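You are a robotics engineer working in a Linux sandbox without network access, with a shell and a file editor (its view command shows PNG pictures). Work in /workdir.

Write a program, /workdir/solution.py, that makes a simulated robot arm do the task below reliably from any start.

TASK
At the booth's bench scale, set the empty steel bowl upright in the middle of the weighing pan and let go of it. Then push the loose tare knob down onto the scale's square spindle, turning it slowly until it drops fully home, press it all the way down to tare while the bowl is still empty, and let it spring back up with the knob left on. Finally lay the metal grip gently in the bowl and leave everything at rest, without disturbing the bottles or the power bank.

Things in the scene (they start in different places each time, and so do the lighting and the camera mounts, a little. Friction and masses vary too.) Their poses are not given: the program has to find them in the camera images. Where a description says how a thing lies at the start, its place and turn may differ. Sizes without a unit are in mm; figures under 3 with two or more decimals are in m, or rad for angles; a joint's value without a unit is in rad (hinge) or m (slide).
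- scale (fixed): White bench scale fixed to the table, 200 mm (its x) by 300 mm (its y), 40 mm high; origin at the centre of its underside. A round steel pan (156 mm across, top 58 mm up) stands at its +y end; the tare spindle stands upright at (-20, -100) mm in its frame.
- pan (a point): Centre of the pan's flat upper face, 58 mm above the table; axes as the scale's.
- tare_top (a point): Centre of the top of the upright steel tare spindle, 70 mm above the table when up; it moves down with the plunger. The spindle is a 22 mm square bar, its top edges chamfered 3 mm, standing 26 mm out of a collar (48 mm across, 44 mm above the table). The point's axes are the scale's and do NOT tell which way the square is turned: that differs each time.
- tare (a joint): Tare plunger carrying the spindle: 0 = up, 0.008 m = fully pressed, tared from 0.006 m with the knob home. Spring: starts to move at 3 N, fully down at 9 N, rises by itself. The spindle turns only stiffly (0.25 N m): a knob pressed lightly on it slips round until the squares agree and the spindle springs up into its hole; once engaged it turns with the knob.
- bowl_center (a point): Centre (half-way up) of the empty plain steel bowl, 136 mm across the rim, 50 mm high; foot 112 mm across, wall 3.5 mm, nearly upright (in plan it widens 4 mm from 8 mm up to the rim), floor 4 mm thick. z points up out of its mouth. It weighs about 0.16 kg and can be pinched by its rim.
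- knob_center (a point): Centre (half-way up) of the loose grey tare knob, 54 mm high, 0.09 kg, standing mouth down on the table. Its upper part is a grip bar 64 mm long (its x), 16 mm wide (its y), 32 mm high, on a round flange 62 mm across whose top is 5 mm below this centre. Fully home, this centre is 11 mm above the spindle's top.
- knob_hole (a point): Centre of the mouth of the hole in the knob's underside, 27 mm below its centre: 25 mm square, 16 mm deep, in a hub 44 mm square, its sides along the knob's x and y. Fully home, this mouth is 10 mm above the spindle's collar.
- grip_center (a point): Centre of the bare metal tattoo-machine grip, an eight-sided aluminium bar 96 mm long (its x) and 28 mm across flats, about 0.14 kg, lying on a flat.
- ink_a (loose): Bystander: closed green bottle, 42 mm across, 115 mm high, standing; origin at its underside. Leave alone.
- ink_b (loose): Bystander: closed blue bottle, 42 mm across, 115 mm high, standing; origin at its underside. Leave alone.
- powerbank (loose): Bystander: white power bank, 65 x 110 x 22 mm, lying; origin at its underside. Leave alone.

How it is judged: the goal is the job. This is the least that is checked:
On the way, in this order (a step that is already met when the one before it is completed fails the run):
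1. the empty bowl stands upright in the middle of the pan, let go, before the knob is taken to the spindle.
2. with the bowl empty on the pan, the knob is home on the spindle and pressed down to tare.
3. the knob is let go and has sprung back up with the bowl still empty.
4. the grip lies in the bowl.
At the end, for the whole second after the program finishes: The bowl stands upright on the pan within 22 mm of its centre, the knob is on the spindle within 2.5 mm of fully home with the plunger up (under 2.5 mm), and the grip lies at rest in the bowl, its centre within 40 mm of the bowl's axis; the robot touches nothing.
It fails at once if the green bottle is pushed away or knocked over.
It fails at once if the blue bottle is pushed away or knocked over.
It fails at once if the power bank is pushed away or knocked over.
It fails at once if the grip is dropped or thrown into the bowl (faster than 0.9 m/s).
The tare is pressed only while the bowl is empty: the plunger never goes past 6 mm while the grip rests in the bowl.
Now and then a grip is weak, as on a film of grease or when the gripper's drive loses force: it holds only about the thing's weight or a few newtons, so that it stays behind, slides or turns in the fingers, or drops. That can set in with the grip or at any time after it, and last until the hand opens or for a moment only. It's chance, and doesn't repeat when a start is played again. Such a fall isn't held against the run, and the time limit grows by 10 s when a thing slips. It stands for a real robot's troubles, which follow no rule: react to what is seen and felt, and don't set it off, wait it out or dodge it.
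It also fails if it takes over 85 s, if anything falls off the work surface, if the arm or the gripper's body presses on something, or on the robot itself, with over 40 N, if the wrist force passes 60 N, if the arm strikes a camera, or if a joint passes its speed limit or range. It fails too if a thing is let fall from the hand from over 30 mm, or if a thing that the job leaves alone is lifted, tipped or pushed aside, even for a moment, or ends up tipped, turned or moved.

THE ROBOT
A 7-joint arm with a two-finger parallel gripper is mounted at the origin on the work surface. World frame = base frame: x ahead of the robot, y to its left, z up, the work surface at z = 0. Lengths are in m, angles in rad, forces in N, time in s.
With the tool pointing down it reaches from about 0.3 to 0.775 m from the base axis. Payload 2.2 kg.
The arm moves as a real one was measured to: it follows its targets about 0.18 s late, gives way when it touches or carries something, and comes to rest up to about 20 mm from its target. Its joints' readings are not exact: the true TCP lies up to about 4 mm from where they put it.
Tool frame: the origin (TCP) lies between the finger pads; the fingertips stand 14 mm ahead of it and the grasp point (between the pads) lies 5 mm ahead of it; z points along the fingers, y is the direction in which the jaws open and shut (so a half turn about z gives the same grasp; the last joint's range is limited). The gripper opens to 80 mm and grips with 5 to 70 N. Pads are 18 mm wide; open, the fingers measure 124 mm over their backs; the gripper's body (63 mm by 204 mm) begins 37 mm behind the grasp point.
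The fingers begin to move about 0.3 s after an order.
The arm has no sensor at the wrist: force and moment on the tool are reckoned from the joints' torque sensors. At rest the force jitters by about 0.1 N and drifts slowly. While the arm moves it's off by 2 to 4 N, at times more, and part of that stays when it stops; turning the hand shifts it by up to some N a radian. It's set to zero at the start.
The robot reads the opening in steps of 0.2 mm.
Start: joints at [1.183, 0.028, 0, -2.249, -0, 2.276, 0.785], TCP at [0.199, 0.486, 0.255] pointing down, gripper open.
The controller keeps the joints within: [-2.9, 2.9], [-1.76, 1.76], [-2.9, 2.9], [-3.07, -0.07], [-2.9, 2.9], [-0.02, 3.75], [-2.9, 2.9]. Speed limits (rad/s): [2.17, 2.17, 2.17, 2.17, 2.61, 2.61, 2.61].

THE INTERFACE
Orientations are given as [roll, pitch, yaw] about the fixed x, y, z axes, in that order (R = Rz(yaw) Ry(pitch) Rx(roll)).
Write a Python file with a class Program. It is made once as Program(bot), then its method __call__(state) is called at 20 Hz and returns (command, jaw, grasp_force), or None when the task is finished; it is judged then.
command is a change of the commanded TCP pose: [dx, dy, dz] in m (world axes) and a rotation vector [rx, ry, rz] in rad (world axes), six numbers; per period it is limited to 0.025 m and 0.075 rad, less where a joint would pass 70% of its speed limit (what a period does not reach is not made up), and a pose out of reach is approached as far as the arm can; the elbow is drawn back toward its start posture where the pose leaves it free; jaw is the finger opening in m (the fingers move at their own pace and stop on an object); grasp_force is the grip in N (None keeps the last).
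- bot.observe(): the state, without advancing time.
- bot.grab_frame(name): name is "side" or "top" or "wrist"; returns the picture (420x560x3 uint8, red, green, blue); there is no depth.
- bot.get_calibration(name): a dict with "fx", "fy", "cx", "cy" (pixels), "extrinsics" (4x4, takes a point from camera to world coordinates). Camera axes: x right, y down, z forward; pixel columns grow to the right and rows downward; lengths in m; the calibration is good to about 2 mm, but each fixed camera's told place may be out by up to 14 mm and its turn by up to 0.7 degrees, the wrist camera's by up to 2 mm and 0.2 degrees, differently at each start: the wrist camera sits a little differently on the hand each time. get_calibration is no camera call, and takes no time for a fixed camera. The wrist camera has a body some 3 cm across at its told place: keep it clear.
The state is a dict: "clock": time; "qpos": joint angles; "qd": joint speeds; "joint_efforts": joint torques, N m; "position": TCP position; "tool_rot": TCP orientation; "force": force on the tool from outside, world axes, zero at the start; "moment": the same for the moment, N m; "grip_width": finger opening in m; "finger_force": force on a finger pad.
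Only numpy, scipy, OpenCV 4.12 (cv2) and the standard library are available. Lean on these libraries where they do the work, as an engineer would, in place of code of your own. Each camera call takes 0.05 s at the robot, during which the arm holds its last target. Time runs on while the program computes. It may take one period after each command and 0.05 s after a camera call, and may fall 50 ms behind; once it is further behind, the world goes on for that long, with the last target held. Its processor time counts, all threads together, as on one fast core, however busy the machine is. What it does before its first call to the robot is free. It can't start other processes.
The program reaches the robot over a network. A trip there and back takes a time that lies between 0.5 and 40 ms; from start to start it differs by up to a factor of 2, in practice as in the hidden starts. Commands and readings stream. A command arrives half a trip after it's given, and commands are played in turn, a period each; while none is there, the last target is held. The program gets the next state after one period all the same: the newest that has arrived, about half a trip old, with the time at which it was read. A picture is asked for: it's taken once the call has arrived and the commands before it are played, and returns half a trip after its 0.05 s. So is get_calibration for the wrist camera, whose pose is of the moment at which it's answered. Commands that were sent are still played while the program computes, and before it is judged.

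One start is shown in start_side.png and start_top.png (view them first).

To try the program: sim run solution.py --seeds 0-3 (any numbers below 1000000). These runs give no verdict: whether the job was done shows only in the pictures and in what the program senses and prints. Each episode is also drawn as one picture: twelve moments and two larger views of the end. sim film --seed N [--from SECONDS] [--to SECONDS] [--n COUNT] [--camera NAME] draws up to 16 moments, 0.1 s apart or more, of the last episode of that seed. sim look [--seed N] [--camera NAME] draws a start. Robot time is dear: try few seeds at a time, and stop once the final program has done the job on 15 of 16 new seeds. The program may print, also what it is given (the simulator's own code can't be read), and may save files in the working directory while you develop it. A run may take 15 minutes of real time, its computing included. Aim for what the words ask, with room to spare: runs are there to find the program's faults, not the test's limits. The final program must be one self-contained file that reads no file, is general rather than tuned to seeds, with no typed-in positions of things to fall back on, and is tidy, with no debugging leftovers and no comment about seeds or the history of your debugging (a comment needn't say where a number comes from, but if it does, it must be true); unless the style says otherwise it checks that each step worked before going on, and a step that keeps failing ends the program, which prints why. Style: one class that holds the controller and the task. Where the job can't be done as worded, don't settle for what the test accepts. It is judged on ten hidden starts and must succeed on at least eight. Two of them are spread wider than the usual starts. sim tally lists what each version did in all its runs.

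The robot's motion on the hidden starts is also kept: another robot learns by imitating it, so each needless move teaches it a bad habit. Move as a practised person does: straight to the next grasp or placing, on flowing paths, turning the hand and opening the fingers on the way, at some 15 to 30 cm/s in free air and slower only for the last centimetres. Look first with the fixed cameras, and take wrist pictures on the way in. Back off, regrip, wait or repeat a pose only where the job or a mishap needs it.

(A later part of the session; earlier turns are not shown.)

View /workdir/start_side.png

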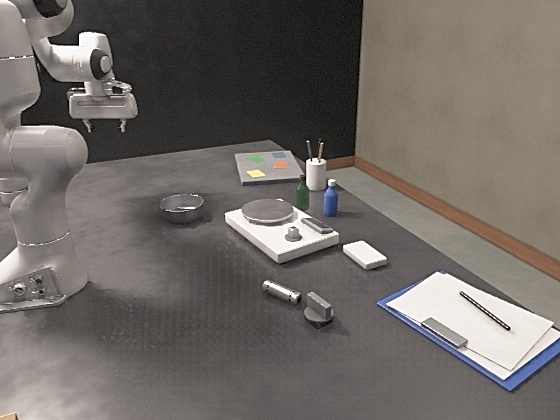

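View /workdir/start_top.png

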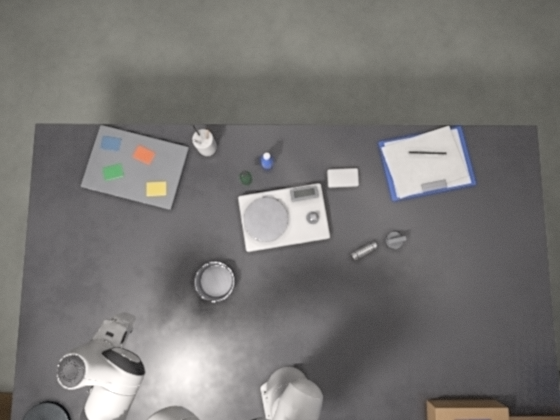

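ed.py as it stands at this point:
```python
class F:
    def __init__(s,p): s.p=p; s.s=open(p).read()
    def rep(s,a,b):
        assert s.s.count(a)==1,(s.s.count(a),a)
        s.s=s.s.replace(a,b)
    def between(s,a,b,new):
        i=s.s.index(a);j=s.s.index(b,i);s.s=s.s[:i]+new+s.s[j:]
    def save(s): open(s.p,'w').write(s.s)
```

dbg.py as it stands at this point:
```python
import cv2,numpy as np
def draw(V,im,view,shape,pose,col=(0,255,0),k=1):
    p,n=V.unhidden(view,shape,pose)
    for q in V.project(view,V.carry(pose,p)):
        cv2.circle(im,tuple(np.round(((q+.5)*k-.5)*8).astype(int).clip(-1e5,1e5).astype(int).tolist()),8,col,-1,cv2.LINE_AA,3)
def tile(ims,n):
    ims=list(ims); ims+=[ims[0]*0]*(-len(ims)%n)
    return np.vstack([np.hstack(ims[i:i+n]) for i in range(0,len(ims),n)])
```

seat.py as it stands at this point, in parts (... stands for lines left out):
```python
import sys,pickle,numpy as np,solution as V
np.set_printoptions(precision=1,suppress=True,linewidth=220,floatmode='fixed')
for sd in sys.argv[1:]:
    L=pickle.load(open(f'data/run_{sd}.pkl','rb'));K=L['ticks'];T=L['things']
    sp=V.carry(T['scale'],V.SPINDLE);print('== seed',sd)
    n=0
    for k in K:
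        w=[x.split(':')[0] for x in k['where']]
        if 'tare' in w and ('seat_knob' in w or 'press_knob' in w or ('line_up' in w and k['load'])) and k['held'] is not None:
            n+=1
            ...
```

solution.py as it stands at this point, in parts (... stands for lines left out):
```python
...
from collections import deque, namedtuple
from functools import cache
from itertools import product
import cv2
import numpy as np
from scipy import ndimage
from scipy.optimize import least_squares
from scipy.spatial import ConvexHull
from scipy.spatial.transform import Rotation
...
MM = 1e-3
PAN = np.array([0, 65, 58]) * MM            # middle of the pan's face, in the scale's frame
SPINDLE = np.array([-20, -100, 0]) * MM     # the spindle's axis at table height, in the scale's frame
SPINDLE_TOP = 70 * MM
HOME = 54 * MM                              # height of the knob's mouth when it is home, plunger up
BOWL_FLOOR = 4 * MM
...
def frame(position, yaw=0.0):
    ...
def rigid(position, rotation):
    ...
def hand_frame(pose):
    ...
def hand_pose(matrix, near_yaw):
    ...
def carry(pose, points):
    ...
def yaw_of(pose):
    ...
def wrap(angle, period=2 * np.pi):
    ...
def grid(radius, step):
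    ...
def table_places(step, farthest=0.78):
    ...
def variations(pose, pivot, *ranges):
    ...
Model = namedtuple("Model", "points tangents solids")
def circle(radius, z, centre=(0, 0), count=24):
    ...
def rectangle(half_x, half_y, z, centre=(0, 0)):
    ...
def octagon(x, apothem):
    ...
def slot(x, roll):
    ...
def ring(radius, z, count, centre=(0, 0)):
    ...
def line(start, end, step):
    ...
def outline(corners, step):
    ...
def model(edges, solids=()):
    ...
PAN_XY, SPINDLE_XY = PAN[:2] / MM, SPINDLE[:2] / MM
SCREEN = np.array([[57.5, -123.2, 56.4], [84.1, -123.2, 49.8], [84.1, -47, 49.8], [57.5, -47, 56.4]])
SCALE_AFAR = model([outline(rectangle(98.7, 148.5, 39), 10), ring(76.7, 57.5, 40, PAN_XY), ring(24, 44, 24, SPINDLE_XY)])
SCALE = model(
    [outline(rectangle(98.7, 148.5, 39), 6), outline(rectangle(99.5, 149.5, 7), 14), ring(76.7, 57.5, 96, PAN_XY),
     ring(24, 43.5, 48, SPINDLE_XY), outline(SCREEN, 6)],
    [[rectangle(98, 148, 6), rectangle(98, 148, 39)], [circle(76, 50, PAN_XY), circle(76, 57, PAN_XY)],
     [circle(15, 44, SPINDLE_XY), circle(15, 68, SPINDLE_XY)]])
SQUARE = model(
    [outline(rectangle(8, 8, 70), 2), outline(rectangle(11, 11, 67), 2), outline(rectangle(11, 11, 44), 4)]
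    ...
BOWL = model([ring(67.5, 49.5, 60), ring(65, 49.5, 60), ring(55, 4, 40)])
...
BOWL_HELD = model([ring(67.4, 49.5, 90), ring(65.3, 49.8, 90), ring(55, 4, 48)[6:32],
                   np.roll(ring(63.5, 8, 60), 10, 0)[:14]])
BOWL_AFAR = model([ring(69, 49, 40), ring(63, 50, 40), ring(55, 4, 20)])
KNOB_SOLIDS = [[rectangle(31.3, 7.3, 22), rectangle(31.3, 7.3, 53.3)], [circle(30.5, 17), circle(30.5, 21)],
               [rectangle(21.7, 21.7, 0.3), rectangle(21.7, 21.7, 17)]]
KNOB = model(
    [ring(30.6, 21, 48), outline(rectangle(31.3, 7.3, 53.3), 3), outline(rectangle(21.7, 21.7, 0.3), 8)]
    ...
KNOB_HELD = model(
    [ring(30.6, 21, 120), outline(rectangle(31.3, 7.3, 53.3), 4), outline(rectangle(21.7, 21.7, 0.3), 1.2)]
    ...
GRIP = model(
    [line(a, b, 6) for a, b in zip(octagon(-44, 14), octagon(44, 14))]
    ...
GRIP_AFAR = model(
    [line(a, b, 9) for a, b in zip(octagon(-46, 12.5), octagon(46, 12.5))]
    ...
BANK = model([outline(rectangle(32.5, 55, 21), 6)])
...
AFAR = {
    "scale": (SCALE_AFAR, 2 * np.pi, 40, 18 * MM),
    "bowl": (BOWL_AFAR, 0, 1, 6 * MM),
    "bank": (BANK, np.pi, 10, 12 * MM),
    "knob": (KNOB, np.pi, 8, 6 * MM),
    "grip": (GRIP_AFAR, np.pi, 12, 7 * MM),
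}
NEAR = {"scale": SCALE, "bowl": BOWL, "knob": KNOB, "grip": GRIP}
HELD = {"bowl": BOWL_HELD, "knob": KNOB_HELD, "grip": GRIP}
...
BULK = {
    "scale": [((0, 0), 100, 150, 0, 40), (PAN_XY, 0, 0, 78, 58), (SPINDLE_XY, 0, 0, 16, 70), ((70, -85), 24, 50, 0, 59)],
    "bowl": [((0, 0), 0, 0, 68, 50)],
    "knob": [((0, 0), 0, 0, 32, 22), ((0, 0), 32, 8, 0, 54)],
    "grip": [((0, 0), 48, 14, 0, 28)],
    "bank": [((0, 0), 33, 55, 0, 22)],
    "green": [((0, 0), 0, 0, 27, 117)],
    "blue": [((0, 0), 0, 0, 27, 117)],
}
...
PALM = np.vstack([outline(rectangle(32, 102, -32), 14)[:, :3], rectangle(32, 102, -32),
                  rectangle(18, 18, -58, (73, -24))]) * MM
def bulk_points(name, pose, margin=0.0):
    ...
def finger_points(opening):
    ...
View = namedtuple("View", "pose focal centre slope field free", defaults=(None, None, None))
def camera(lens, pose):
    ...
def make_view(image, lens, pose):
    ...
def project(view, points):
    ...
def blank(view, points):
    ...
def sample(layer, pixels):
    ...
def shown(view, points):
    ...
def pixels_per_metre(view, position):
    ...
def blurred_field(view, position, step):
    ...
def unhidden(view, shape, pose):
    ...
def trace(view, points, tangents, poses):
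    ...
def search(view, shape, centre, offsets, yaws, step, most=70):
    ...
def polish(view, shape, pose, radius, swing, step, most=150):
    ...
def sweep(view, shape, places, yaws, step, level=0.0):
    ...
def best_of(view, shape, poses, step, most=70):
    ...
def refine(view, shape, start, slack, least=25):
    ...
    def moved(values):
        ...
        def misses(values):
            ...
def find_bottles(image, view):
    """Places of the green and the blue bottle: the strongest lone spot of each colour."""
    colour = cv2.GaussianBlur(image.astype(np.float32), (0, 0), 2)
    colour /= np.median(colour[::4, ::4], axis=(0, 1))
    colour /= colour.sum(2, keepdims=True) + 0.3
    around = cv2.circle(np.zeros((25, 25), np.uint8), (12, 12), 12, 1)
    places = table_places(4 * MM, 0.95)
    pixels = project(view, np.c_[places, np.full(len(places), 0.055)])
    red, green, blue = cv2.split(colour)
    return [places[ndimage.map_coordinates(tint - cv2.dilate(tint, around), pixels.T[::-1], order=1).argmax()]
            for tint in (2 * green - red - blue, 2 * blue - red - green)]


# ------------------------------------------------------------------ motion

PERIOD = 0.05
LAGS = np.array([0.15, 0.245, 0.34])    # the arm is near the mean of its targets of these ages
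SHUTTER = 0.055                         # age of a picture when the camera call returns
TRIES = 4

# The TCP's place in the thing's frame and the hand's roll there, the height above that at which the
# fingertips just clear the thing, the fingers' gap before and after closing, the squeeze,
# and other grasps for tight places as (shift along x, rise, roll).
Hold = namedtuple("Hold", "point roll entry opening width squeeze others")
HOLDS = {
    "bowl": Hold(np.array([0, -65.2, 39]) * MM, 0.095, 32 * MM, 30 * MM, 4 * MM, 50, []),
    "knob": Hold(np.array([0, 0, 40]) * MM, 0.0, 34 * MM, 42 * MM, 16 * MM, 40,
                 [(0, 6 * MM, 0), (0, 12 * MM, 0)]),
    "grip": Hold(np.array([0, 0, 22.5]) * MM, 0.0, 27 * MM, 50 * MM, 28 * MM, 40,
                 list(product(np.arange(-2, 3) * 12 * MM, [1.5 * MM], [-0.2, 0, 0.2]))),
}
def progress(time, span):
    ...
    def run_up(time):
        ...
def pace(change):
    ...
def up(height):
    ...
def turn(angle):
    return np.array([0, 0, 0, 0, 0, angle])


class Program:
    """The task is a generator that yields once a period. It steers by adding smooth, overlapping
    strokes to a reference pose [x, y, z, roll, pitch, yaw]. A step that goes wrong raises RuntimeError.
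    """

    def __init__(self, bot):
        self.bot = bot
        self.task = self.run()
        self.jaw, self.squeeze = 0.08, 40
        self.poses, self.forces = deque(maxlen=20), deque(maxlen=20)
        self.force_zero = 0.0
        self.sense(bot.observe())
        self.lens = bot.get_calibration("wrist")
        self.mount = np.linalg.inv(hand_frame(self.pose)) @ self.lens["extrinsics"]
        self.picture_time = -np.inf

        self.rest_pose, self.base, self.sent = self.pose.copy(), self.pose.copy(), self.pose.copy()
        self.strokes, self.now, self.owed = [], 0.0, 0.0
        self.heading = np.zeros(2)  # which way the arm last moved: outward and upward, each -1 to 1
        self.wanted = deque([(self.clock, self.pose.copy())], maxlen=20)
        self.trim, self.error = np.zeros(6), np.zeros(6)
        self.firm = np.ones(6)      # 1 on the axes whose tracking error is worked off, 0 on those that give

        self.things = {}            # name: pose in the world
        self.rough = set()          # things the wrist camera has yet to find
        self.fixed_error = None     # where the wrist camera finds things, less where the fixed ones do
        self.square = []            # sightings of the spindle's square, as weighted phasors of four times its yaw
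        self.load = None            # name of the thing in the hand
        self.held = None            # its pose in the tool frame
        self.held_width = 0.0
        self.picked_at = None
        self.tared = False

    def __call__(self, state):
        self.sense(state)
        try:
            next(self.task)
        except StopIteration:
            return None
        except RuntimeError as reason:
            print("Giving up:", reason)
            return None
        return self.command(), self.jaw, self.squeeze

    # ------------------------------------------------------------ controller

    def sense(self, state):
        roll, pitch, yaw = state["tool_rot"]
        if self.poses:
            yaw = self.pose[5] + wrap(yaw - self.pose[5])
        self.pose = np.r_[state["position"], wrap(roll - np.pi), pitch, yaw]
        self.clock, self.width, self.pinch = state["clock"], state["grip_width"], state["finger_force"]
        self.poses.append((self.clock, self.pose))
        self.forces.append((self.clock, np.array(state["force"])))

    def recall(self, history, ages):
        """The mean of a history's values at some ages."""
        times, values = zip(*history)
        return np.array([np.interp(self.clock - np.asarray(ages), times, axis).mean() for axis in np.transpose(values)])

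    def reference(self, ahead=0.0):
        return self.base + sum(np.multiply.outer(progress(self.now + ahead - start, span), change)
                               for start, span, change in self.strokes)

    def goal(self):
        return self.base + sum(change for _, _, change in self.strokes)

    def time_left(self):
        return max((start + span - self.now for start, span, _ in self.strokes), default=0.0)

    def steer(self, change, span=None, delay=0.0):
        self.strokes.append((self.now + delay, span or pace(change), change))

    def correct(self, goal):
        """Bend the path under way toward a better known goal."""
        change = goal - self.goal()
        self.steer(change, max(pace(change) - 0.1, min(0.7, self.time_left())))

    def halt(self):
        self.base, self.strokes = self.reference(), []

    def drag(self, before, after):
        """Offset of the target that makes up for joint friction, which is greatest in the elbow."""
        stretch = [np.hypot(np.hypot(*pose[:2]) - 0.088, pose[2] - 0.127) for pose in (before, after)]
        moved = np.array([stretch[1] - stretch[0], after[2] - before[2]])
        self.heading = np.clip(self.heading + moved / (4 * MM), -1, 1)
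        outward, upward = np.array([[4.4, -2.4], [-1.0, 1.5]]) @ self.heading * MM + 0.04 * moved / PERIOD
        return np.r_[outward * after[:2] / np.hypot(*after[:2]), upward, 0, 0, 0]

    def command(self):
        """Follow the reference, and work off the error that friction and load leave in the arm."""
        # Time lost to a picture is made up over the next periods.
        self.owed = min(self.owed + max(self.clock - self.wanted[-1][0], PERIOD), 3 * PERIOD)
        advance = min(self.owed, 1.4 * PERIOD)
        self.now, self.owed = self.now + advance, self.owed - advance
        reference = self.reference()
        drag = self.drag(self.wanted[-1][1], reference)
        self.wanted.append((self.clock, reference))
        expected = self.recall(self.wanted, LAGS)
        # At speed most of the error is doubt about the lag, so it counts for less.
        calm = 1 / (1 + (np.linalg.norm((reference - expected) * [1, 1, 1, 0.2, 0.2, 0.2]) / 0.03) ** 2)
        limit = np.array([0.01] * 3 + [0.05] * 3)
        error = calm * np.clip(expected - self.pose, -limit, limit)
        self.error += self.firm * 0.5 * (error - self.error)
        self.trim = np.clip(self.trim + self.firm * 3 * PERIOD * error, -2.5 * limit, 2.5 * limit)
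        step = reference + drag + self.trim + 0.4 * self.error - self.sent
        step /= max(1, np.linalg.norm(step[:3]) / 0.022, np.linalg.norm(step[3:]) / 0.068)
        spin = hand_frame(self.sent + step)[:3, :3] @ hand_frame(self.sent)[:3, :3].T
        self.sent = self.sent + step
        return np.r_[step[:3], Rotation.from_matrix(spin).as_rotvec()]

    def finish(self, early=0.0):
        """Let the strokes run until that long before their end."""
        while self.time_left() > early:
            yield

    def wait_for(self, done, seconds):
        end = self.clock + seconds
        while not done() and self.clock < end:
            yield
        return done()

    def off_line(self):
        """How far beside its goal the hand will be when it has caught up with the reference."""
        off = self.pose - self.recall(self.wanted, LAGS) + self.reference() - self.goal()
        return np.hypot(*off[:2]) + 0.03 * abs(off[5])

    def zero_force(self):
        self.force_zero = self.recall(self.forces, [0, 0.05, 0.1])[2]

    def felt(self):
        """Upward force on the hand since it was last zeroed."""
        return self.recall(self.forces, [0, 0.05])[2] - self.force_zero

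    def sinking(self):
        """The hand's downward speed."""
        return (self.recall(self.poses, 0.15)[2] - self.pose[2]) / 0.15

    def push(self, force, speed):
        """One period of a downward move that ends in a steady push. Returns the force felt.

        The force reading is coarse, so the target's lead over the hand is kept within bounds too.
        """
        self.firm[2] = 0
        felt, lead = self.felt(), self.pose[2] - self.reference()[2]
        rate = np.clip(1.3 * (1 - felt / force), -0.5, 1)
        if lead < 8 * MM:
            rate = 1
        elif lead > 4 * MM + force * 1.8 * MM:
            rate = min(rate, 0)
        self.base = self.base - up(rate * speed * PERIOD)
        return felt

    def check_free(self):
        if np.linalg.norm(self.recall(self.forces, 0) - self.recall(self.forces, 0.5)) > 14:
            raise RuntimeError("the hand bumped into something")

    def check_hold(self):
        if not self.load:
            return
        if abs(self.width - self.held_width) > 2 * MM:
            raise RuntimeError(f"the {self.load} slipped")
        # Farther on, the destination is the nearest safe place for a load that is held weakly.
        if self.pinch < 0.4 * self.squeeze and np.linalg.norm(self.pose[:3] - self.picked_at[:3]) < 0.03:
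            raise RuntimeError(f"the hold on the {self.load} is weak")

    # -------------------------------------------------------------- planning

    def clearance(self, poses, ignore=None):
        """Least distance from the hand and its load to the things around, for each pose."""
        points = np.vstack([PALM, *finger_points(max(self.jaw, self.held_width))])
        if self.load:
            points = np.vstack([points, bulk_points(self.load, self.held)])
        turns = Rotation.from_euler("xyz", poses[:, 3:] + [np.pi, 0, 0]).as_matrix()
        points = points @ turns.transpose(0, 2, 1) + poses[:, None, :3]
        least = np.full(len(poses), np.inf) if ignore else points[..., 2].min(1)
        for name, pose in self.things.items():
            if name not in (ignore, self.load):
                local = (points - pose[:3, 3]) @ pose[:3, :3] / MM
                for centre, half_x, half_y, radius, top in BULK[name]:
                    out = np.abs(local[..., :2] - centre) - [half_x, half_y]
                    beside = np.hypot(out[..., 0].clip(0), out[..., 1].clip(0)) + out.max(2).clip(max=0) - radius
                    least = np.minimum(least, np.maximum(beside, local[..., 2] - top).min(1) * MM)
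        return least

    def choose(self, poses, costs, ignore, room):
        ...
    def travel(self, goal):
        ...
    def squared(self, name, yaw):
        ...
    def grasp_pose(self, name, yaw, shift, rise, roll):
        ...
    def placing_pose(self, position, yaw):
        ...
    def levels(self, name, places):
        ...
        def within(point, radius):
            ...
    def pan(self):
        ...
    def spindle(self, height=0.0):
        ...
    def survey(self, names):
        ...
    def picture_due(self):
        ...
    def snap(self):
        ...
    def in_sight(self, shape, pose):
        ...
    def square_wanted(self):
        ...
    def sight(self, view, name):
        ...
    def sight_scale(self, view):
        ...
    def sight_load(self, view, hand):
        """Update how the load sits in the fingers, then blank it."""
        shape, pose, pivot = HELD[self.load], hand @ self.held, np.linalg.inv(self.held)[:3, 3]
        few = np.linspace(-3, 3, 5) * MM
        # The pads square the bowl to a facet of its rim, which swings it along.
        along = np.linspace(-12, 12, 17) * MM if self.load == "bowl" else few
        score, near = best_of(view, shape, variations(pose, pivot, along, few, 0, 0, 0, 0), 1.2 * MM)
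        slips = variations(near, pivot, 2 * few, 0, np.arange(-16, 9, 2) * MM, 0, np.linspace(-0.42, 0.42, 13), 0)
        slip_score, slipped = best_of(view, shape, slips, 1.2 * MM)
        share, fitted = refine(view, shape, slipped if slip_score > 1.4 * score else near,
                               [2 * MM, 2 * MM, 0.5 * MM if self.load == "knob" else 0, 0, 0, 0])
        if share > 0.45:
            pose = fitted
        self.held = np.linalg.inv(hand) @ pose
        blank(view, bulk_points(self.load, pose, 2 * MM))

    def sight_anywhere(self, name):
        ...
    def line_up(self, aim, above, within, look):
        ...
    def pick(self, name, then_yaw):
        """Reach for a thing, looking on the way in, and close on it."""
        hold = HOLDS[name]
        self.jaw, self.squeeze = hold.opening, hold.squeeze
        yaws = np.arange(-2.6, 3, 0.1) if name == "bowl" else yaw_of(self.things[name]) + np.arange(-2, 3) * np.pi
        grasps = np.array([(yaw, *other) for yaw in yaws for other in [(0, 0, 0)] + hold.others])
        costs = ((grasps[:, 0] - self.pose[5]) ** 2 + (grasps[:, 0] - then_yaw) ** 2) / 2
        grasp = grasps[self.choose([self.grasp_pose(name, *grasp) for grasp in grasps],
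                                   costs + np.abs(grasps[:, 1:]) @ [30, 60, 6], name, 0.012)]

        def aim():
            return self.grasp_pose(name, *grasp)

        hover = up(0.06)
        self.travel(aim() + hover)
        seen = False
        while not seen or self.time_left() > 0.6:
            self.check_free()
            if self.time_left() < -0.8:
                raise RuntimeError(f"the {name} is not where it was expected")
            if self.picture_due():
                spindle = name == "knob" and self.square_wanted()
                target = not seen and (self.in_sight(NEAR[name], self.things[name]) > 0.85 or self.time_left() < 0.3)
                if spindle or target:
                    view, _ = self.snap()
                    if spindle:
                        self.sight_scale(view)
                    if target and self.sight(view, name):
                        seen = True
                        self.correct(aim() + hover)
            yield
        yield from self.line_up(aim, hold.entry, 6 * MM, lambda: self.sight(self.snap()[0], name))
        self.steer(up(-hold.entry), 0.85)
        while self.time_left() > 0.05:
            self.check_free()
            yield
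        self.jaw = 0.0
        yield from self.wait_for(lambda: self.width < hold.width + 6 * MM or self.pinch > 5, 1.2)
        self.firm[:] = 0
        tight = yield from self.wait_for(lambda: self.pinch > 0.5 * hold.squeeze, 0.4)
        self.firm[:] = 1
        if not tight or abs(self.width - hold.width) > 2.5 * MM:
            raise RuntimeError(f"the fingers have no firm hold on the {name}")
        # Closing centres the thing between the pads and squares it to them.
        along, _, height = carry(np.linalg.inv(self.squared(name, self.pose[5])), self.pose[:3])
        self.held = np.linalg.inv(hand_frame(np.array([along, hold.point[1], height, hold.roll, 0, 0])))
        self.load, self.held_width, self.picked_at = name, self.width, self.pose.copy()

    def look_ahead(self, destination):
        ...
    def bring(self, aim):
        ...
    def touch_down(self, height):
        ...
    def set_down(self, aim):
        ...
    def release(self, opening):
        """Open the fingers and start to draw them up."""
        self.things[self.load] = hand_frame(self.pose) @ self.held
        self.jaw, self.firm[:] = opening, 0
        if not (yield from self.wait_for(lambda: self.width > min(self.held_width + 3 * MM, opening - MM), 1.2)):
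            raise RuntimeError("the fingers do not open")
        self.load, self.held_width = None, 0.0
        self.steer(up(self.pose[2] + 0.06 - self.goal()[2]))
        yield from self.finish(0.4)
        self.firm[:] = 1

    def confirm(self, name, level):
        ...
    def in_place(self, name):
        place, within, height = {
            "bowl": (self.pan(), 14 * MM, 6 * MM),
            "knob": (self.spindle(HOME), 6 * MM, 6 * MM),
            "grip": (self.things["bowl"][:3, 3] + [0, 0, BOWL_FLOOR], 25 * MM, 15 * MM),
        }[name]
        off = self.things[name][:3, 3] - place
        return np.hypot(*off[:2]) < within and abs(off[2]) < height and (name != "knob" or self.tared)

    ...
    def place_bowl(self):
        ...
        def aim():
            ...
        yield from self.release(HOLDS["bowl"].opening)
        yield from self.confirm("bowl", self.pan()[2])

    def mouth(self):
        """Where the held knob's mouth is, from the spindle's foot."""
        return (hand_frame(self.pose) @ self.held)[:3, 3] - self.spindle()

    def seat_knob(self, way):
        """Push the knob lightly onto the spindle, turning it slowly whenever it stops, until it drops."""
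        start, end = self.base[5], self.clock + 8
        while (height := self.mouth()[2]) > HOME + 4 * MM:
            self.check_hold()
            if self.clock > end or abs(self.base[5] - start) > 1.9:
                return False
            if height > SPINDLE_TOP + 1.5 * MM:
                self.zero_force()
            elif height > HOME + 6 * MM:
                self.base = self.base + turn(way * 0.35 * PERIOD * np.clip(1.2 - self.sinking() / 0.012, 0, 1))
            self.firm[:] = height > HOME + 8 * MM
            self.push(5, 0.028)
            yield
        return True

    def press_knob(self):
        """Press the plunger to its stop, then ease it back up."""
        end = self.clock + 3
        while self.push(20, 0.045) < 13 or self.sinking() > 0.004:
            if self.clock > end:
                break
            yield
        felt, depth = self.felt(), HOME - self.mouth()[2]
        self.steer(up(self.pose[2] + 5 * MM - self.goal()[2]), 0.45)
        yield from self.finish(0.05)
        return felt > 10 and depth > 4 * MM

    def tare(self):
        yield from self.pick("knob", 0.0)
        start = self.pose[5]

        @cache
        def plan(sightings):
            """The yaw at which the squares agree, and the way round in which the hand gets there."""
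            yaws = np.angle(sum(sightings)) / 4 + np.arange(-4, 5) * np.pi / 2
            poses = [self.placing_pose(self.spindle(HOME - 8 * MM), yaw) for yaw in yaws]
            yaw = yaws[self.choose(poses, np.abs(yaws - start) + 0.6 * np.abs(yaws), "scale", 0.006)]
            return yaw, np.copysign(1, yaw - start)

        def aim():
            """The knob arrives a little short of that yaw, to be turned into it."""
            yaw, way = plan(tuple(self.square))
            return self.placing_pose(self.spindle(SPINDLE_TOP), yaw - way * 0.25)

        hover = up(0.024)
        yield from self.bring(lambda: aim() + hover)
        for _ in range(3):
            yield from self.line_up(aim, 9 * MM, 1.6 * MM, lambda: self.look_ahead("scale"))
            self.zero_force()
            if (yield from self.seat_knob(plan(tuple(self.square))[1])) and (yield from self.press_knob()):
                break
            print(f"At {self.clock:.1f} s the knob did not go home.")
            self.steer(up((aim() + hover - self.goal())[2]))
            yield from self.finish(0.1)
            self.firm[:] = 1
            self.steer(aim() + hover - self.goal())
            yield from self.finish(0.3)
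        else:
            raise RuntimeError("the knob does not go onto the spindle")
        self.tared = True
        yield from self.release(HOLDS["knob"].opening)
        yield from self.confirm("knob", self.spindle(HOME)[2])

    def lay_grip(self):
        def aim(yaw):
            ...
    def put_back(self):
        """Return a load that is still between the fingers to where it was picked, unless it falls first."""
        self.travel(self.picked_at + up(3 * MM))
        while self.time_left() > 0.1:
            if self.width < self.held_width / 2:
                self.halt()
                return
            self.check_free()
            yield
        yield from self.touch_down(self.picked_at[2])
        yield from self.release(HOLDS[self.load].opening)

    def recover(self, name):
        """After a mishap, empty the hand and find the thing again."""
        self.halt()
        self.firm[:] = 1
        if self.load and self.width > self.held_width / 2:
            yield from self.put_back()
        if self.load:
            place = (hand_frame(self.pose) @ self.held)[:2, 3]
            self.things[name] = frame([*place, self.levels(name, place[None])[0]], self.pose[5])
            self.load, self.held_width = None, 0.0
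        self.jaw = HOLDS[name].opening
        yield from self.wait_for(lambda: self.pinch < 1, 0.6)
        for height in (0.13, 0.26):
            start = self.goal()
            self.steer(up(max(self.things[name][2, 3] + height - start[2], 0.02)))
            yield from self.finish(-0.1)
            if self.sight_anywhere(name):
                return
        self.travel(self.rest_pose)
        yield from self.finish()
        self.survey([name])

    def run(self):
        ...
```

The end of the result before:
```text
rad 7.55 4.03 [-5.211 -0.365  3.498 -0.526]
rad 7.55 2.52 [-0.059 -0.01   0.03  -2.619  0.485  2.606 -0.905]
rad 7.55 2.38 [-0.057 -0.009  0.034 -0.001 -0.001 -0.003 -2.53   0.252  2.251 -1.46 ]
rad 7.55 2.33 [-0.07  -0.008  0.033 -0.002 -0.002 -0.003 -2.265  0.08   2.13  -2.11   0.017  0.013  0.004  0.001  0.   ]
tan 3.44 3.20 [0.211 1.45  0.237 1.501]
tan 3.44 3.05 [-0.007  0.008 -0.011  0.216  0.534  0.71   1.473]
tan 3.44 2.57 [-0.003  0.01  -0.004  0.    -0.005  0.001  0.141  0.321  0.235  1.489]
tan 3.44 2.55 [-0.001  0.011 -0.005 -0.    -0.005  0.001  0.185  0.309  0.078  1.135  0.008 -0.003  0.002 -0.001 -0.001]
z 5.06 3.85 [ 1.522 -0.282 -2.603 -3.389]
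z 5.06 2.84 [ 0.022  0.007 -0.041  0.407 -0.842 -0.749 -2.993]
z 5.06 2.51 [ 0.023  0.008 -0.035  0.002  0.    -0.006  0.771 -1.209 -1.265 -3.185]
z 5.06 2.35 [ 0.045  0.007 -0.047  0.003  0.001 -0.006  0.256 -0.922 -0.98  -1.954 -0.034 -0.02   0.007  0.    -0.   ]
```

```bash
cd /workdir && cat >> ident6.py <<'E'
print()
LG=V.LAGS-0.01
D=[]
for T,P,S,Rf,fr in R:
    E=sum(sh(T,S,d) for d in LG)/3; W=sum(sh(T,Rf,d) for d in LG)/3
    sc=np.c_[np.ones(len(T)),P[:,0],np.ones(len(T))]
    st=np.hypot(Rf[:,0]-.088,Rf[:,2]-.127);m=np.c_[st,Rf[:,2]];h=np.zeros((len(T),2))
    for i in range(1,len(T)): h[i]=np.clip(h[i-1]+(m[i]-m[i-1])/.004,-1,1)
    lag=lambda A:sum(sh(T,A,d) for d in LG)/3
    v=G(lag(m),2,axis=0,order=1)*100;a=G(W,4,axis=0,order=2)*1e4*sc
    D.append((lag(h)[fr]*1e-3,v[fr],a[fr],((P-E)*sc)[fr],(G(W,2,axis=0,order=1)*100*sc)[fr],P[fr]))
h,v,a,Y,vw,P=(np.vstack(x) for x in zip(*D))
old=np.c_[h@[4.4,-2.4]+.04*v[:,0]+.01*vw[:,0],0.01*vw[:,1]*-1*0,h@[-1,1.5]+.04*v[:,1]]
for ax in range(3):
    X=np.c_[h,v,a[:,ax],np.ones(len(h))*1e-3]
    c=np.linalg.lstsq(X,-Y[:,ax],rcond=None)[0];print(ax,'old %.2f new %.2f'%((Y+old)[:,ax].std()*1e3,(Y[:,ax]+X@c).std()*1e3),c)
    X=np.c_[X,vw[:,1],v*(P[:,:1]-.5)*10]
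    c=np.linalg.lstsq(X,-Y[:,ax],rcond=None)[0];print(ax,'      new %.2f'%((Y[:,ax]+X@c).std()*1e3),c)
E
python3 ident6.py | tail -6
```

```text
0 old 3.39 new 2.66 [ 3.098 -2.372  0.067 -0.024  0.002  1.183]
0       new 2.45 [ 2.526 -2.943  0.081 -0.021  0.001  1.282  0.007 -0.011 -0.006]
1 old 3.15 new 2.63 [-0.219 -0.291  0.004  0.004  0.005 -1.267]
1       new 2.62 [-0.125 -0.189 -0.     0.005  0.005 -1.288 -0.001  0.004 -0.001]
2 old 3.21 new 2.67 [-1.001  1.114 -0.021  0.046  0.005  3.396]
2       new 2.55 [-0.58   1.561 -0.045  0.05   0.005  3.314 -0.004  0.023 -0.003]
```

```bash
cd /workdir && python3 - <<'E' | sed 's/  */ /g'
import pickle,numpy as np,solution as V
np.set_printoptions(precision=1,suppress=True,linewidth=220,floatmode='fixed')
for sd in range(3,11):
    L=pickle.load(open(f'data/run_{sd}.pkl','rb'));T=L['things'];sp=V.carry(T['scale'],V.SPINDLE)
    print('== seed',sd,'scale yaw %.0f'%np.degrees(V.yaw_of(T['scale'])),sp*1e3)
    for i,p in enumerate(L['pics']):
        names=[n for j,n,sh,q,ld in L['fits'] if j==i and sh>0]
        if i<2 or not names: continue
        h=p['hist'];vel=(h[-1][1]-h[-3][1])[:3]/(h[-1][0]-h[-3][0])
        if 'SCALE' in names:
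            q=[(sh,q) for j,n,sh,q,ld in L['fits'] if j==i and sh>0 and n=='SCALE'][-1]
            sq=[q for j,n,sh,q,ld in L['fits'] if j==i and sh>0 and n=='SQUARE']
            print(i,'%.1f'%p['t'],p['load'],'sh %.2f'%q[0],(V.carry(q[1],V.SPINDLE)-sp)*1e3,'v',vel*100,'yaw %.0f'%np.degrees(h[-1][1][5]),'sq',(sq[0][:3,3]-sp)*1e3 if sq else '')
        elif 'KNOB' in names and np.hypot(*(h[-1][1][:2]-sp[:2]))<.01:
            v=V.make_view(p['im'],p['lens'],p['pose'])
            V.blank(v,V.bulk_points('knob',T['knob'],.002));V.blank(v,V.bulk_points('bowl',T['bowl'],.003));v.free[p['view'][5]==0]=0;v.field[v.free==0]=0
            sh,q=V.refine(v,V.SCALE,T['scale'],[.003,.003,.002,0,0,.015],20)
            print(i,'%.1f'%p['t'],'after','sh %.2f'%sh,(V.carry(q,V.SPINDLE)-sp)*1e3,'v',vel*100,'knob',(T['knob'][:3,3]-sp)*1e3)
E
```

```text
== seed 3 scale yaw 1 [563.6 -23.9 -0.2]
5 5.5 bowl sh 0.90 [-4.0 2.7 -1.0] v [ 8.0 -16.5 -5.5] yaw 12 sq 
7 8.4 None sh 0.94 [-1.3 2.6 -0.2] v [ 4.6 -29.0 -4.5] yaw 2 sq [-2.9 2.5 -0.2]
11 12.4 knob sh 0.90 [0.0 0.0 0.0] v [-3.0 9.9 -4.0] yaw -22 sq 
12 17.3 after sh 0.98 [-0.5 1.0 0.7] v [ 0.6 0.2 16.1] knob [ 0.7 1.4 56.0]
== seed 4 scale yaw -14 [462.1 32.5 -2.8]
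5 5.5 bowl sh 0.78 [-2.6 -0.2 1.8] v [ -1.6 -15.7 -3.7] yaw 26 sq 
7 8.3 None sh 0.84 [-0.9 -2.2 0.1] v [ -2.9 -27.9 -4.7] yaw 30 sq [-1.4 -2.4 0.1]
8 8.7 None sh 0.93 [ 1.1 -2.4 -1.1] v [ -6.2 -31.0 -3.3] yaw 41 sq [ 0.8 -1.9 -1.1]
12 13.1 knob sh 1.00 [0.0 0.0 0.0] v [-0.4 5.8 -3.4] yaw 71 sq 
13 17.9 after sh 0.96 [-0.3 0.5 0.9] v [ 0.5 -0.3 15.9] knob [ 0.1 1.6 55.2]
== seed 5 scale yaw -8 [575.8 -73.7 -1.4]
5 5.8 bowl sh 0.86 [-2.0 3.0 -1.9] v [ 2.2 -16.7 -1.8] yaw 15 sq 
7 8.5 None sh 0.79 [ 2.0 3.0 -0.8] v [-13.7 -24.9 -3.6] yaw -8 sq [ 0.4 3.1 -0.8]
8 8.8 None sh 0.95 [ 3.3 1.3 -1.7] v [-16.7 -24.9 -3.0] yaw -27 sq [ 3.6 1.1 -1.7]
12 13.8 knob sh 0.80 [0.0 0.0 0.0] v [ 5.0 6.4 -7.3] yaw -64 sq 
13 17.9 after sh 0.87 [ 1.0 0.7 -0.6] v [ 0.1 -0.0 16.7] knob [ 0.6 1.2 52.4]
== seed 6 scale yaw -6 [591.0 12.5 -0.3]
5 5.7 bowl sh 0.77 [-3.4 -0.2 0.4] v [ 9.3 -16.4 -4.9] yaw 18 sq 
7 8.2 None sh 0.91 [-1.9 -2.5 0.4] v [ -6.3 -27.1 -4.5] yaw 26 sq [-2.4 -3.6 0.4]
8 8.6 None sh 0.96 [ 0.6 -3.0 -0.5] v [ -9.4 -28.4 -3.2] yaw 37 sq [ 1.6 -2.3 -0.5]
15 17.7 knob sh 0.96 [ 0.3 -0.5 0.6] v [ 3.3 7.9 -7.5] yaw 56 sq 
16 26.8 knob sh 0.90 [ 0.5 -0.0 0.0] v [-2.1 0.2 0.2] yaw 52 sq 
17 31.3 knob sh 0.88 [0.0 0.0 0.0] v [-1.7 -0.2 0.2] yaw 52 sq 
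18 35.5 after sh 0.89 [0.3 0.0 0.8] v [ 0.4 -0.1 16.0] knob [-0.5 1.2 54.3]
== seed 7 scale yaw -10 [460.7 43.8 -1.5]
5 5.3 bowl sh 0.91 [-3.4 1.2 0.5] v [ 5.1 -15.0 -2.1] yaw 27 sq 
7 8.4 None sh 0.88 [0.9 1.8 0.1] v [ -2.3 -27.0 -2.3] yaw 32 sq [-0.7 1.9 0.1]
11 13.5 knob sh 0.91 [0.0 0.0 0.0] v [-0.8 6.4 -3.4] yaw 48 sq 
12 18.1 after sh 0.90 [-0.0 -0.0 0.5] v [ 0.3 -0.2 15.0] knob [-0.2 2.5 56.6]
== seed 8 scale yaw 7 [635.1 5.0 -0.6]
5 6.2 bowl sh 0.72 [-3.6 0.5 -0.6] v [ 3.4 -17.4 -3.3] yaw 17 sq 
7 8.8 None sh 0.79 [-1.7 0.7 1.3] v [-10.8 -20.7 -5.4] yaw 11 sq [-1.7 1.0 1.3]
8 9.2 None sh 0.85 [ 0.5 -0.3 1.0] v [-16.6 -26.2 -1.9] yaw -1 sq [-0.4 0.6 1.0]
12 15.3 knob sh 0.75 [0.0 0.0 0.0] v [ 5.6 6.2 -7.9] yaw -66 sq 
13 19.0 after sh 0.83 [ 0.6 0.4 -0.7] v [-0.1 0.5 16.5] knob [-0.1 2.1 53.7]
== seed 9 scale yaw 6 [ 623.4 -214.1 0.2]
8 10.9 bowl sh 0.50 [-2.4 -0.0 -0.7] v [ 5.4 -17.8 -6.8] yaw -6 sq 
10 13.5 None sh 0.73 [-1.6 0.1 -1.1] v [ -9.5 -22.4 -5.6] yaw -13 sq [-2.2 -1.2 -1.1]
11 13.8 None sh 0.92 [-0.2 -4.2 -2.0] v [-11.1 -28.2 -6.1] yaw -27 sq [-1.0 -3.1 -2.0]
15 17.5 knob sh 0.81 [0.0 0.0 0.0] v [ 5.7 5.5 -7.5] yaw -47 sq 
16 20.9 after sh 0.73 [-0.2 -0.1 1.0] v [ 0.2 0.2 16.5] knob [ 0.0 2.5 54.4]
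== seed 10 scale yaw -12 [567.4 -27.8 -2.8]
5 5.7 bowl sh 0.75 [-3.5 0.3 -0.2] v [ 12.8 -11.7 -7.0] yaw 14 sq 
7 8.3 None sh 0.81 [-1.5 -0.7 0.9] v [ -3.1 -28.4 -3.9] yaw 2 sq [-3.6 -1.3 0.9]
8 8.7 None sh 0.92 [ 1.6 -1.5 -0.5] v [ -5.4 -30.6 -2.6] yaw -10 sq [ 0.5 -0.7 -0.5]
12 13.0 knob sh 0.92 [0.0 0.0 0.0] v [-0.5 7.4 -2.7] yaw -25 sq 
13 16.7 after sh 0.98 [0.0 0.6 0.8] v [ 0.3 -0.4 16.7] knob [-0.7 0.4 54.8]
```

```bash
cd /workdir && python3 - <<'E' | sed 's/  */ /g'
import pickle,numpy as np
for sd in range(3,11):
    K=pickle.load(open(f'data/run_{sd}.pkl','rb'))['ticks']
    for i in range(1,len(K)):
        if K[i]['load'] and not K[i-1]['load']:
            j=i
            while K[j]['load']: j+=1
            ff=[k['st']['finger_force'] for k in K[i:j-8]]
            print(sd,K[i]['load'],' '.join('%.0f/%.1f'%(k['st']['finger_force'],k['st']['grip_width']*1e3) for k in K[i-3:i+7]),'| min %.0f'%min(ff[5:] or [99]), 'w %.1f %.1f'%(min(k['st']['grip_width'] for k in K[i:j-3])*1e3,max(k['st']['grip_width'] for k in K[i:j-5])*1e3))
E
```

```text
3 bowl 0/15.2 0/10.2 0/5.2 50/3.2 50/3.2 50/3.2 50/3.2 50/3.2 50/3.2 50/3.2 | min 50 w 3.2 3.2
3 knob 0/27.0 0/22.2 0/17.3 40/15.9 40/15.9 40/15.9 40/15.9 40/15.9 40/15.9 40/15.9 | min 40 w 15.7 15.9
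3 grip 0/40.0 1/35.2 0/30.2 40/27.7 40/27.7 40/27.7 40/27.7 17/27.9 8/27.9 7/27.9 | min 7 w 27.7 27.9
3 grip 0/40.0 0/35.2 0/30.2 40/27.7 40/27.7 40/27.7 40/27.7 40/27.7 40/27.7 40/27.7 | min 40 w 27.7 27.7
4 bowl 0/15.2 0/10.2 0/5.2 50/3.2 50/3.2 50/3.2 50/3.2 50/3.2 50/3.2 50/3.2 | min 50 w 3.2 3.2
4 knob 0/27.0 0/22.2 0/17.3 40/15.7 40/15.7 40/15.7 40/15.7 40/15.7 40/15.7 40/15.7 | min 40 w 15.7 15.7
4 grip 0/40.0 0/35.2 0/30.2 40/27.7 40/27.7 40/27.7 40/27.7 40/27.7 40/27.7 40/27.7 | min 40 w 27.7 27.7
5 bowl 0/15.2 0/10.2 5/5.2 52/3.4 52/3.4 52/3.4 52/3.4 52/3.4 52/3.4 52/3.4 | min 52 w 3.4 3.4
5 knob 0/27.0 0/22.2 0/17.3 40/15.9 40/15.9 40/15.9 40/15.9 40/15.9 40/15.9 40/15.9 | min 40 w 15.7 15.9
5 grip 0/40.0 0/35.2 0/30.2 40/27.7 40/27.7 40/27.7 40/27.7 13/27.9 6/27.9 5/27.9 | min 5 w 27.7 27.9
5 grip 0/40.0 0/35.2 0/30.2 40/27.7 40/27.7 40/27.7 40/27.7 40/27.7 40/27.7 40/27.7 | min 40 w 27.7 27.7
6 bowl 0/15.2 0/10.2 23/5.2 52/3.4 53/3.4 53/3.4 53/3.4 53/3.4 53/3.4 53/3.4 | min 53 w 3.4 3.4
6 knob 0/27.0 0/22.2 0/17.3 40/15.7 40/15.7 40/15.7 40/15.7 10/15.9 6/15.9 5/15.9 | min 5 w 15.7 15.9
6 knob 0/27.0 1/22.2 0/17.3 40/15.7 40/15.7 40/15.7 40/15.7 23/15.9 22/15.9 22/15.9 | min 21 w 15.7 15.9
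6 grip 0/40.0 0/35.2 0/30.2 40/27.7 40/27.7 40/27.7 40/27.7 40/27.7 40/27.7 40/27.7 | min 10 w 27.7 27.9
7 bowl 0/15.2 0/10.2 8/5.2 51/3.4 52/3.6 52/3.6 52/3.6 52/3.6 52/3.6 52/3.6 | min 52 w 3.4 3.6
7 knob 0/27.0 0/22.2 0/17.3 40/15.7 40/15.7 40/15.7 40/15.7 40/15.7 40/15.7 40/15.7 | min 9 w 15.7 16.1
7 grip 0/40.0 0/35.2 0/30.2 40/27.7 40/27.7 40/27.7 40/27.7 40/27.7 40/27.7 40/27.7 | min 40 w 27.7 27.7
8 bowl 0/15.2 0/10.2 0/5.2 50/3.2 50/3.2 50/3.2 50/3.2 50/3.2 50/3.2 50/3.2 | min 50 w 3.2 3.2
8 knob 0/27.0 0/22.2 0/17.3 40/15.9 40/15.9 40/15.9 40/15.9 40/15.9 40/15.9 40/15.9 | min 7 w 15.7 15.9
8 grip 0/40.0 0/35.2 0/30.2 40/27.7 40/27.7 40/27.7 40/27.7 40/27.7 40/27.7 40/27.7 | min 40 w 27.7 27.7
9 bowl 0/20.0 0/15.2 0/10.2 28/5.4 50/3.2 50/3.2 50/3.2 50/3.2 50/3.2 50/3.2 | min 50 w 3.2 5.4
9 bowl 0/20.0 0/15.2 0/10.2 36/5.4 51/4.8 51/4.8 51/4.8 51/4.8 51/4.8 51/4.8 | min 51 w 4.8 5.4
9 knob 0/27.0 0/22.2 0/17.3 40/15.9 40/15.9 40/15.9 40/15.9 40/15.9 40/15.9 40/15.9 | min 40 w 15.7 15.9
9 grip 0/40.0 0/35.2 0/30.2 40/27.7 40/27.7 40/27.7 40/27.7 40/27.7 40/27.7 40/27.7 | min 40 w 27.7 27.7
10 bowl 0/20.0 0/15.2 0/10.2 25/5.2 51/4.3 51/4.3 51/4.3 51/4.3 51/4.3 51/4.3 | min 51 w 4.3 5.2
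10 knob 0/27.0 0/22.2 0/17.3 40/15.9 40/15.9 40/15.9 40/15.9 40/15.9 40/15.9 40/15.9 | min 40 w 15.9 15.9
10 grip 0/40.0 0/35.2 0/30.2 40/27.7 40/27.7 40/27.7 40/27.7 40/27.7 40/27.7 40/27.7 | min 40 w 27.7 27.7
```

```bash
cd /workdir && python3 - <<'E'
from ed import F
f=F('ctl.py')
f.rep("LAGS = np.array([0.15, 0.245, 0.34])  ","LAGS = np.array([0.14, 0.235, 0.33])  ")
f.between("    def drag(self","    def command(self",'''    def lead(self, before, after):
        """Offset of the target that makes up for joint friction, which is greatest in the elbow, and for swing."""
        stretch = [np.hypot(np.hypot(*pose[:2]) - 0.088, pose[2] - 0.127) for pose in (before, after)]
        moved = np.array([stretch[1] - stretch[0], after[2] - before[2]])
        self.heading = np.clip(self.heading + moved / (4 * MM), -1, 1)
        outward, upward = (np.array([[3.7, -2.4], [-1.0, 1.2]]) @ self.heading * MM
                           + np.array([[0.06, -0.024], [-0.018, 0.046]]) @ moved / PERIOD)
        swing = 0.004 * (self.reference(-0.1) - 2 * self.reference() + self.reference(0.1))[:3] / 0.1 ** 2
        return np.r_[np.r_[outward * after[:2] / np.hypot(*after[:2]), upward] + swing, 0, 0, 0]

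''')
f.rep("drag = self.drag(self.wanted","lead = self.lead(self.wanted")
f.rep("reference + drag + self.trim","reference + lead + self.trim")
f.rep("[1, 1, 1, 0.2, 0.2, 0.2]) / 0.03) ** 2)","[1, 1, 1, 0.2, 0.2, 0.2]) / 0.02) ** 2)")
f.rep("felt, lead = self.felt(), self.pose[2] - self.reference()[2]","felt, gap = self.felt(), self.pose[2] - self.reference()[2]")
f.rep("if lead < 8 * MM:","if gap < 8 * MM:")
f.rep("elif lead > 4 * MM","elif gap > 4 * MM")
f.rep("so the target's lead over the hand is kept","so the gap between target and hand is kept")
f.between("    def check_hold(self","    # -------------------------------------------------------------- planning",'''    def spans(self, name):
        """Whether the fingers stand as far apart as they do on this thing."""
        return abs(self.width - HOLDS[name].width) < 2.5 * MM

    def tight(self):
        return self.pinch > 0.7 * self.squeeze

    def check_hold(self):
        if self.load and not self.spans(self.load):
            raise RuntimeError(f"the {self.load} slipped")
        # Farther on, the destination is the nearest safe place for a load that is held weakly.
        if self.load and not self.tight() and np.linalg.norm(self.pose[:3] - self.picked_at[:3]) < 0.03:
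            raise RuntimeError(f"the hold on the {self.load} is weak")

''')
f.rep("        self.held_width = 0.0\n","")
f.rep("finger_points(max(self.jaw, self.held_width))","finger_points(self.width if self.load else self.jaw)")
f.between("        tight = yield from self.wait_for","        # Closing centres",'''        held = yield from self.wait_for(lambda: self.tight() and self.spans(name), 0.4)
        self.firm[:] = 1
        if not held:
            raise RuntimeError(f"the fingers have no firm hold on the {name}")
''')
f.rep("self.load, self.held_width, self.picked_at = name, self.width, self.pose.copy()","self.load, self.picked_at = name, self.pose.copy()")
f.rep("lambda: self.width > min(self.held_width + 3 * MM, opening - MM), 1.2)","lambda: self.width > HOLDS[self.load].width + 3 * MM, 1.2)")
f.rep("        self.load, self.held_width = None, 0.0\n        self.steer","        self.load = None\n        self.steer")
f.rep("            self.load, self.held_width = None, 0.0\n","            self.load = None\n")
f.rep("if self.width < self.held_width / 2:","if self.width < HOLDS[self.load].width / 2:")
f.rep("self.load and self.width > self.held_width / 2:","self.load and self.width > HOLDS[name].width / 2:")
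f.rep('''Hold(np.array([0, 0, 40]) * MM, 0.0, 34 * MM''','''Hold(np.array([0, 0, 38.5]) * MM, 0.0, 35 * MM''')
f.rep("slip_score > 1.4 * score","slip_score > 1.3 * score")
f.between("    def off_line(self","    def zero_force",'''    def off_line(self):
        """How far beside its goal the hand will be when it has caught up with the reference."""
        offs = [self.recall(self.poses, age) - self.recall(self.wanted, LAGS + age) for age in (0, 0.1)]
        off = 2 * offs[0] - offs[1] + self.reference() - self.goal()
        return np.hypot(*off[:2]) + 0.03 * abs(off[5])

''')
f.between("    def seat_knob","    def press_knob",'''    def seat_knob(self, way):
        """Push the knob lightly onto the spindle, turning it slowly, until it drops."""
        touched = self.clock
        while (height := self.mouth()[2]) > HOME + 2 * MM:
            self.check_hold()
            if self.clock > touched + 8:
                return False
            if height > SPINDLE_TOP + 1.5 * MM:
                self.zero_force()
            else:
                # A short turn back now and then frees a knob that has caught half-way down.
                onward = (self.clock - touched) % 3 < 2.5
                self.base = self.base + turn((way if onward else -way) * 0.32 * PERIOD)
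            self.firm[:] = height > SPINDLE_TOP - 4 * MM
            self.push(5, 0.028)
            yield
        return True

''')
f.rep("self.line_up(aim, 9 * MM, 1.6 * MM,","self.line_up(aim, 11 * MM, 2.5 * MM,")
f.rep('''            print(f"At {self.clock:.1f} s the knob did not go home.")
            self.steer(up((aim() + hover - self.goal())[2]))
            yield from self.finish(0.1)
            self.firm[:] = 1
''','''            self.steer(up((aim() + hover - self.goal())[2]))
            yield from self.finish(0.1)
            self.firm[:] = 1
            if attempt == 1 or not self.tight():
                raise RuntimeError("the knob does not go onto the spindle")
''')
f.rep('''        else:
            raise RuntimeError("the knob does not go onto the spindle")
        self.tared''','''        self.tared''')
f.rep("        for _ in range(3):\n            yield from self.line_up","        for attempt in range(2):\n            yield from self.line_up")
f.save()
E
grep -n "held_width" ctl.py; cat vis.py ctl.py > solution.py
cat > surv.py <<'E'
import pickle,numpy as np,solution as V,time,sys,cv2
np.set_printoptions(precision=0,suppress=True,linewidth=200)
from dbg import *
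class Bot:
    def __init__(s,d): s.d=d
    def grab_frame(s,n): return s.d[n]
    def get_calibration(s,n): return s.d[n+'_cal']
ims=[]
for sd in map(int,sys.argv[1:]):
    d=pickle.load(open(f'data/start_{sd}.pkl','rb'))
    p=V.Program.__new__(V.Program);p.bot=Bot(d);p.things={};p.rough=set();p.fixed_error=None
    t=time.process_time()
    try: p.survey(V.AFAR)
    except RuntimeError as e: print(sd,e)
    print(sd,'%.2f'%(time.process_time()-t),' '.join('%s(%d,%d)'%(k,*(v[:2,3]*1e3)) for k,v in p.things.items()))
    o=d['top'][...,::-1].copy();v=V.camera(d['top_cal'],np.array(d['top_cal']['extrinsics']))
    for k,q in p.things.items():
        cv2.polylines(o,[cv2.convexHull(V.project(v,V.bulk_points(k,q,.006)).astype(np.int32))],True,(0,0,255),1)
    cv2.putText(o,str(sd),(5,25),0,.8,(0,255,255),2);ims.append(o)
cv2.imwrite('pics/s.png',cv2.resize(tile(ims,4),None,fx=.85,fy=.85,interpolation=cv2.INTER_AREA))
E
python3 surv.py $(seq 12 23)
```

View /workdir/pics/s.png

```text
12 1.08 green(768,220) blue(816,108) scale(536,78) bowl(480,373) bank(734,-143) knob(621,-304) grip(346,-298)
13 0.97 green(780,188) blue(828,136) scale(574,-34) bowl(496,284) bank(748,-169) knob(651,-264) grip(482,-365)
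14 0.96 green(748,216) blue(748,64) scale(617,-57) bowl(539,321) bank(785,-193) knob(537,-309) grip(464,-205)
15 0.96 green(796,208) blue(784,104) scale(516,43) bowl(385,321) bank(763,-106) knob(580,-260) grip(519,-310)
16 0.99 green(716,196) blue(740,84) scale(541,60) bowl(451,349) bank(716,-207) knob(580,-272) grip(462,-351)
17 1.22 green(744,180) blue(740,64) scale(556,51) bowl(402,408) bank(689,-189) knob(505,-353) grip(420,-340)
18 1.02 green(780,212) blue(756,56) scale(587,-27) bowl(576,302) bank(758,-158) knob(460,-438) grip(524,-336)
19 1.17 green(788,196) blue(780,76) scale(600,53) bowl(495,488) bank(757,-146) knob(441,-279) grip(581,-406)
20 1.04 green(712,148) blue(784,72) scale(627,-74) bowl(504,260) bank(887,-159) knob(361,-472) grip(498,-386)
21 1.05 green(832,140) blue(828,40) scale(673,88) bowl(465,308) bank(784,-179) knob(527,-432) grip(409,-279)
22 1.01 green(736,216) blue(736,92) scale(543,22) bowl(502,297) bank(756,-185) knob(655,-261) grip(518,-294)
23 1.07 green(748,204) blue(816,48) scale(667,12) bowl(437,342) bank(789,-234) knob(399,-319) grip(630,-305)
```

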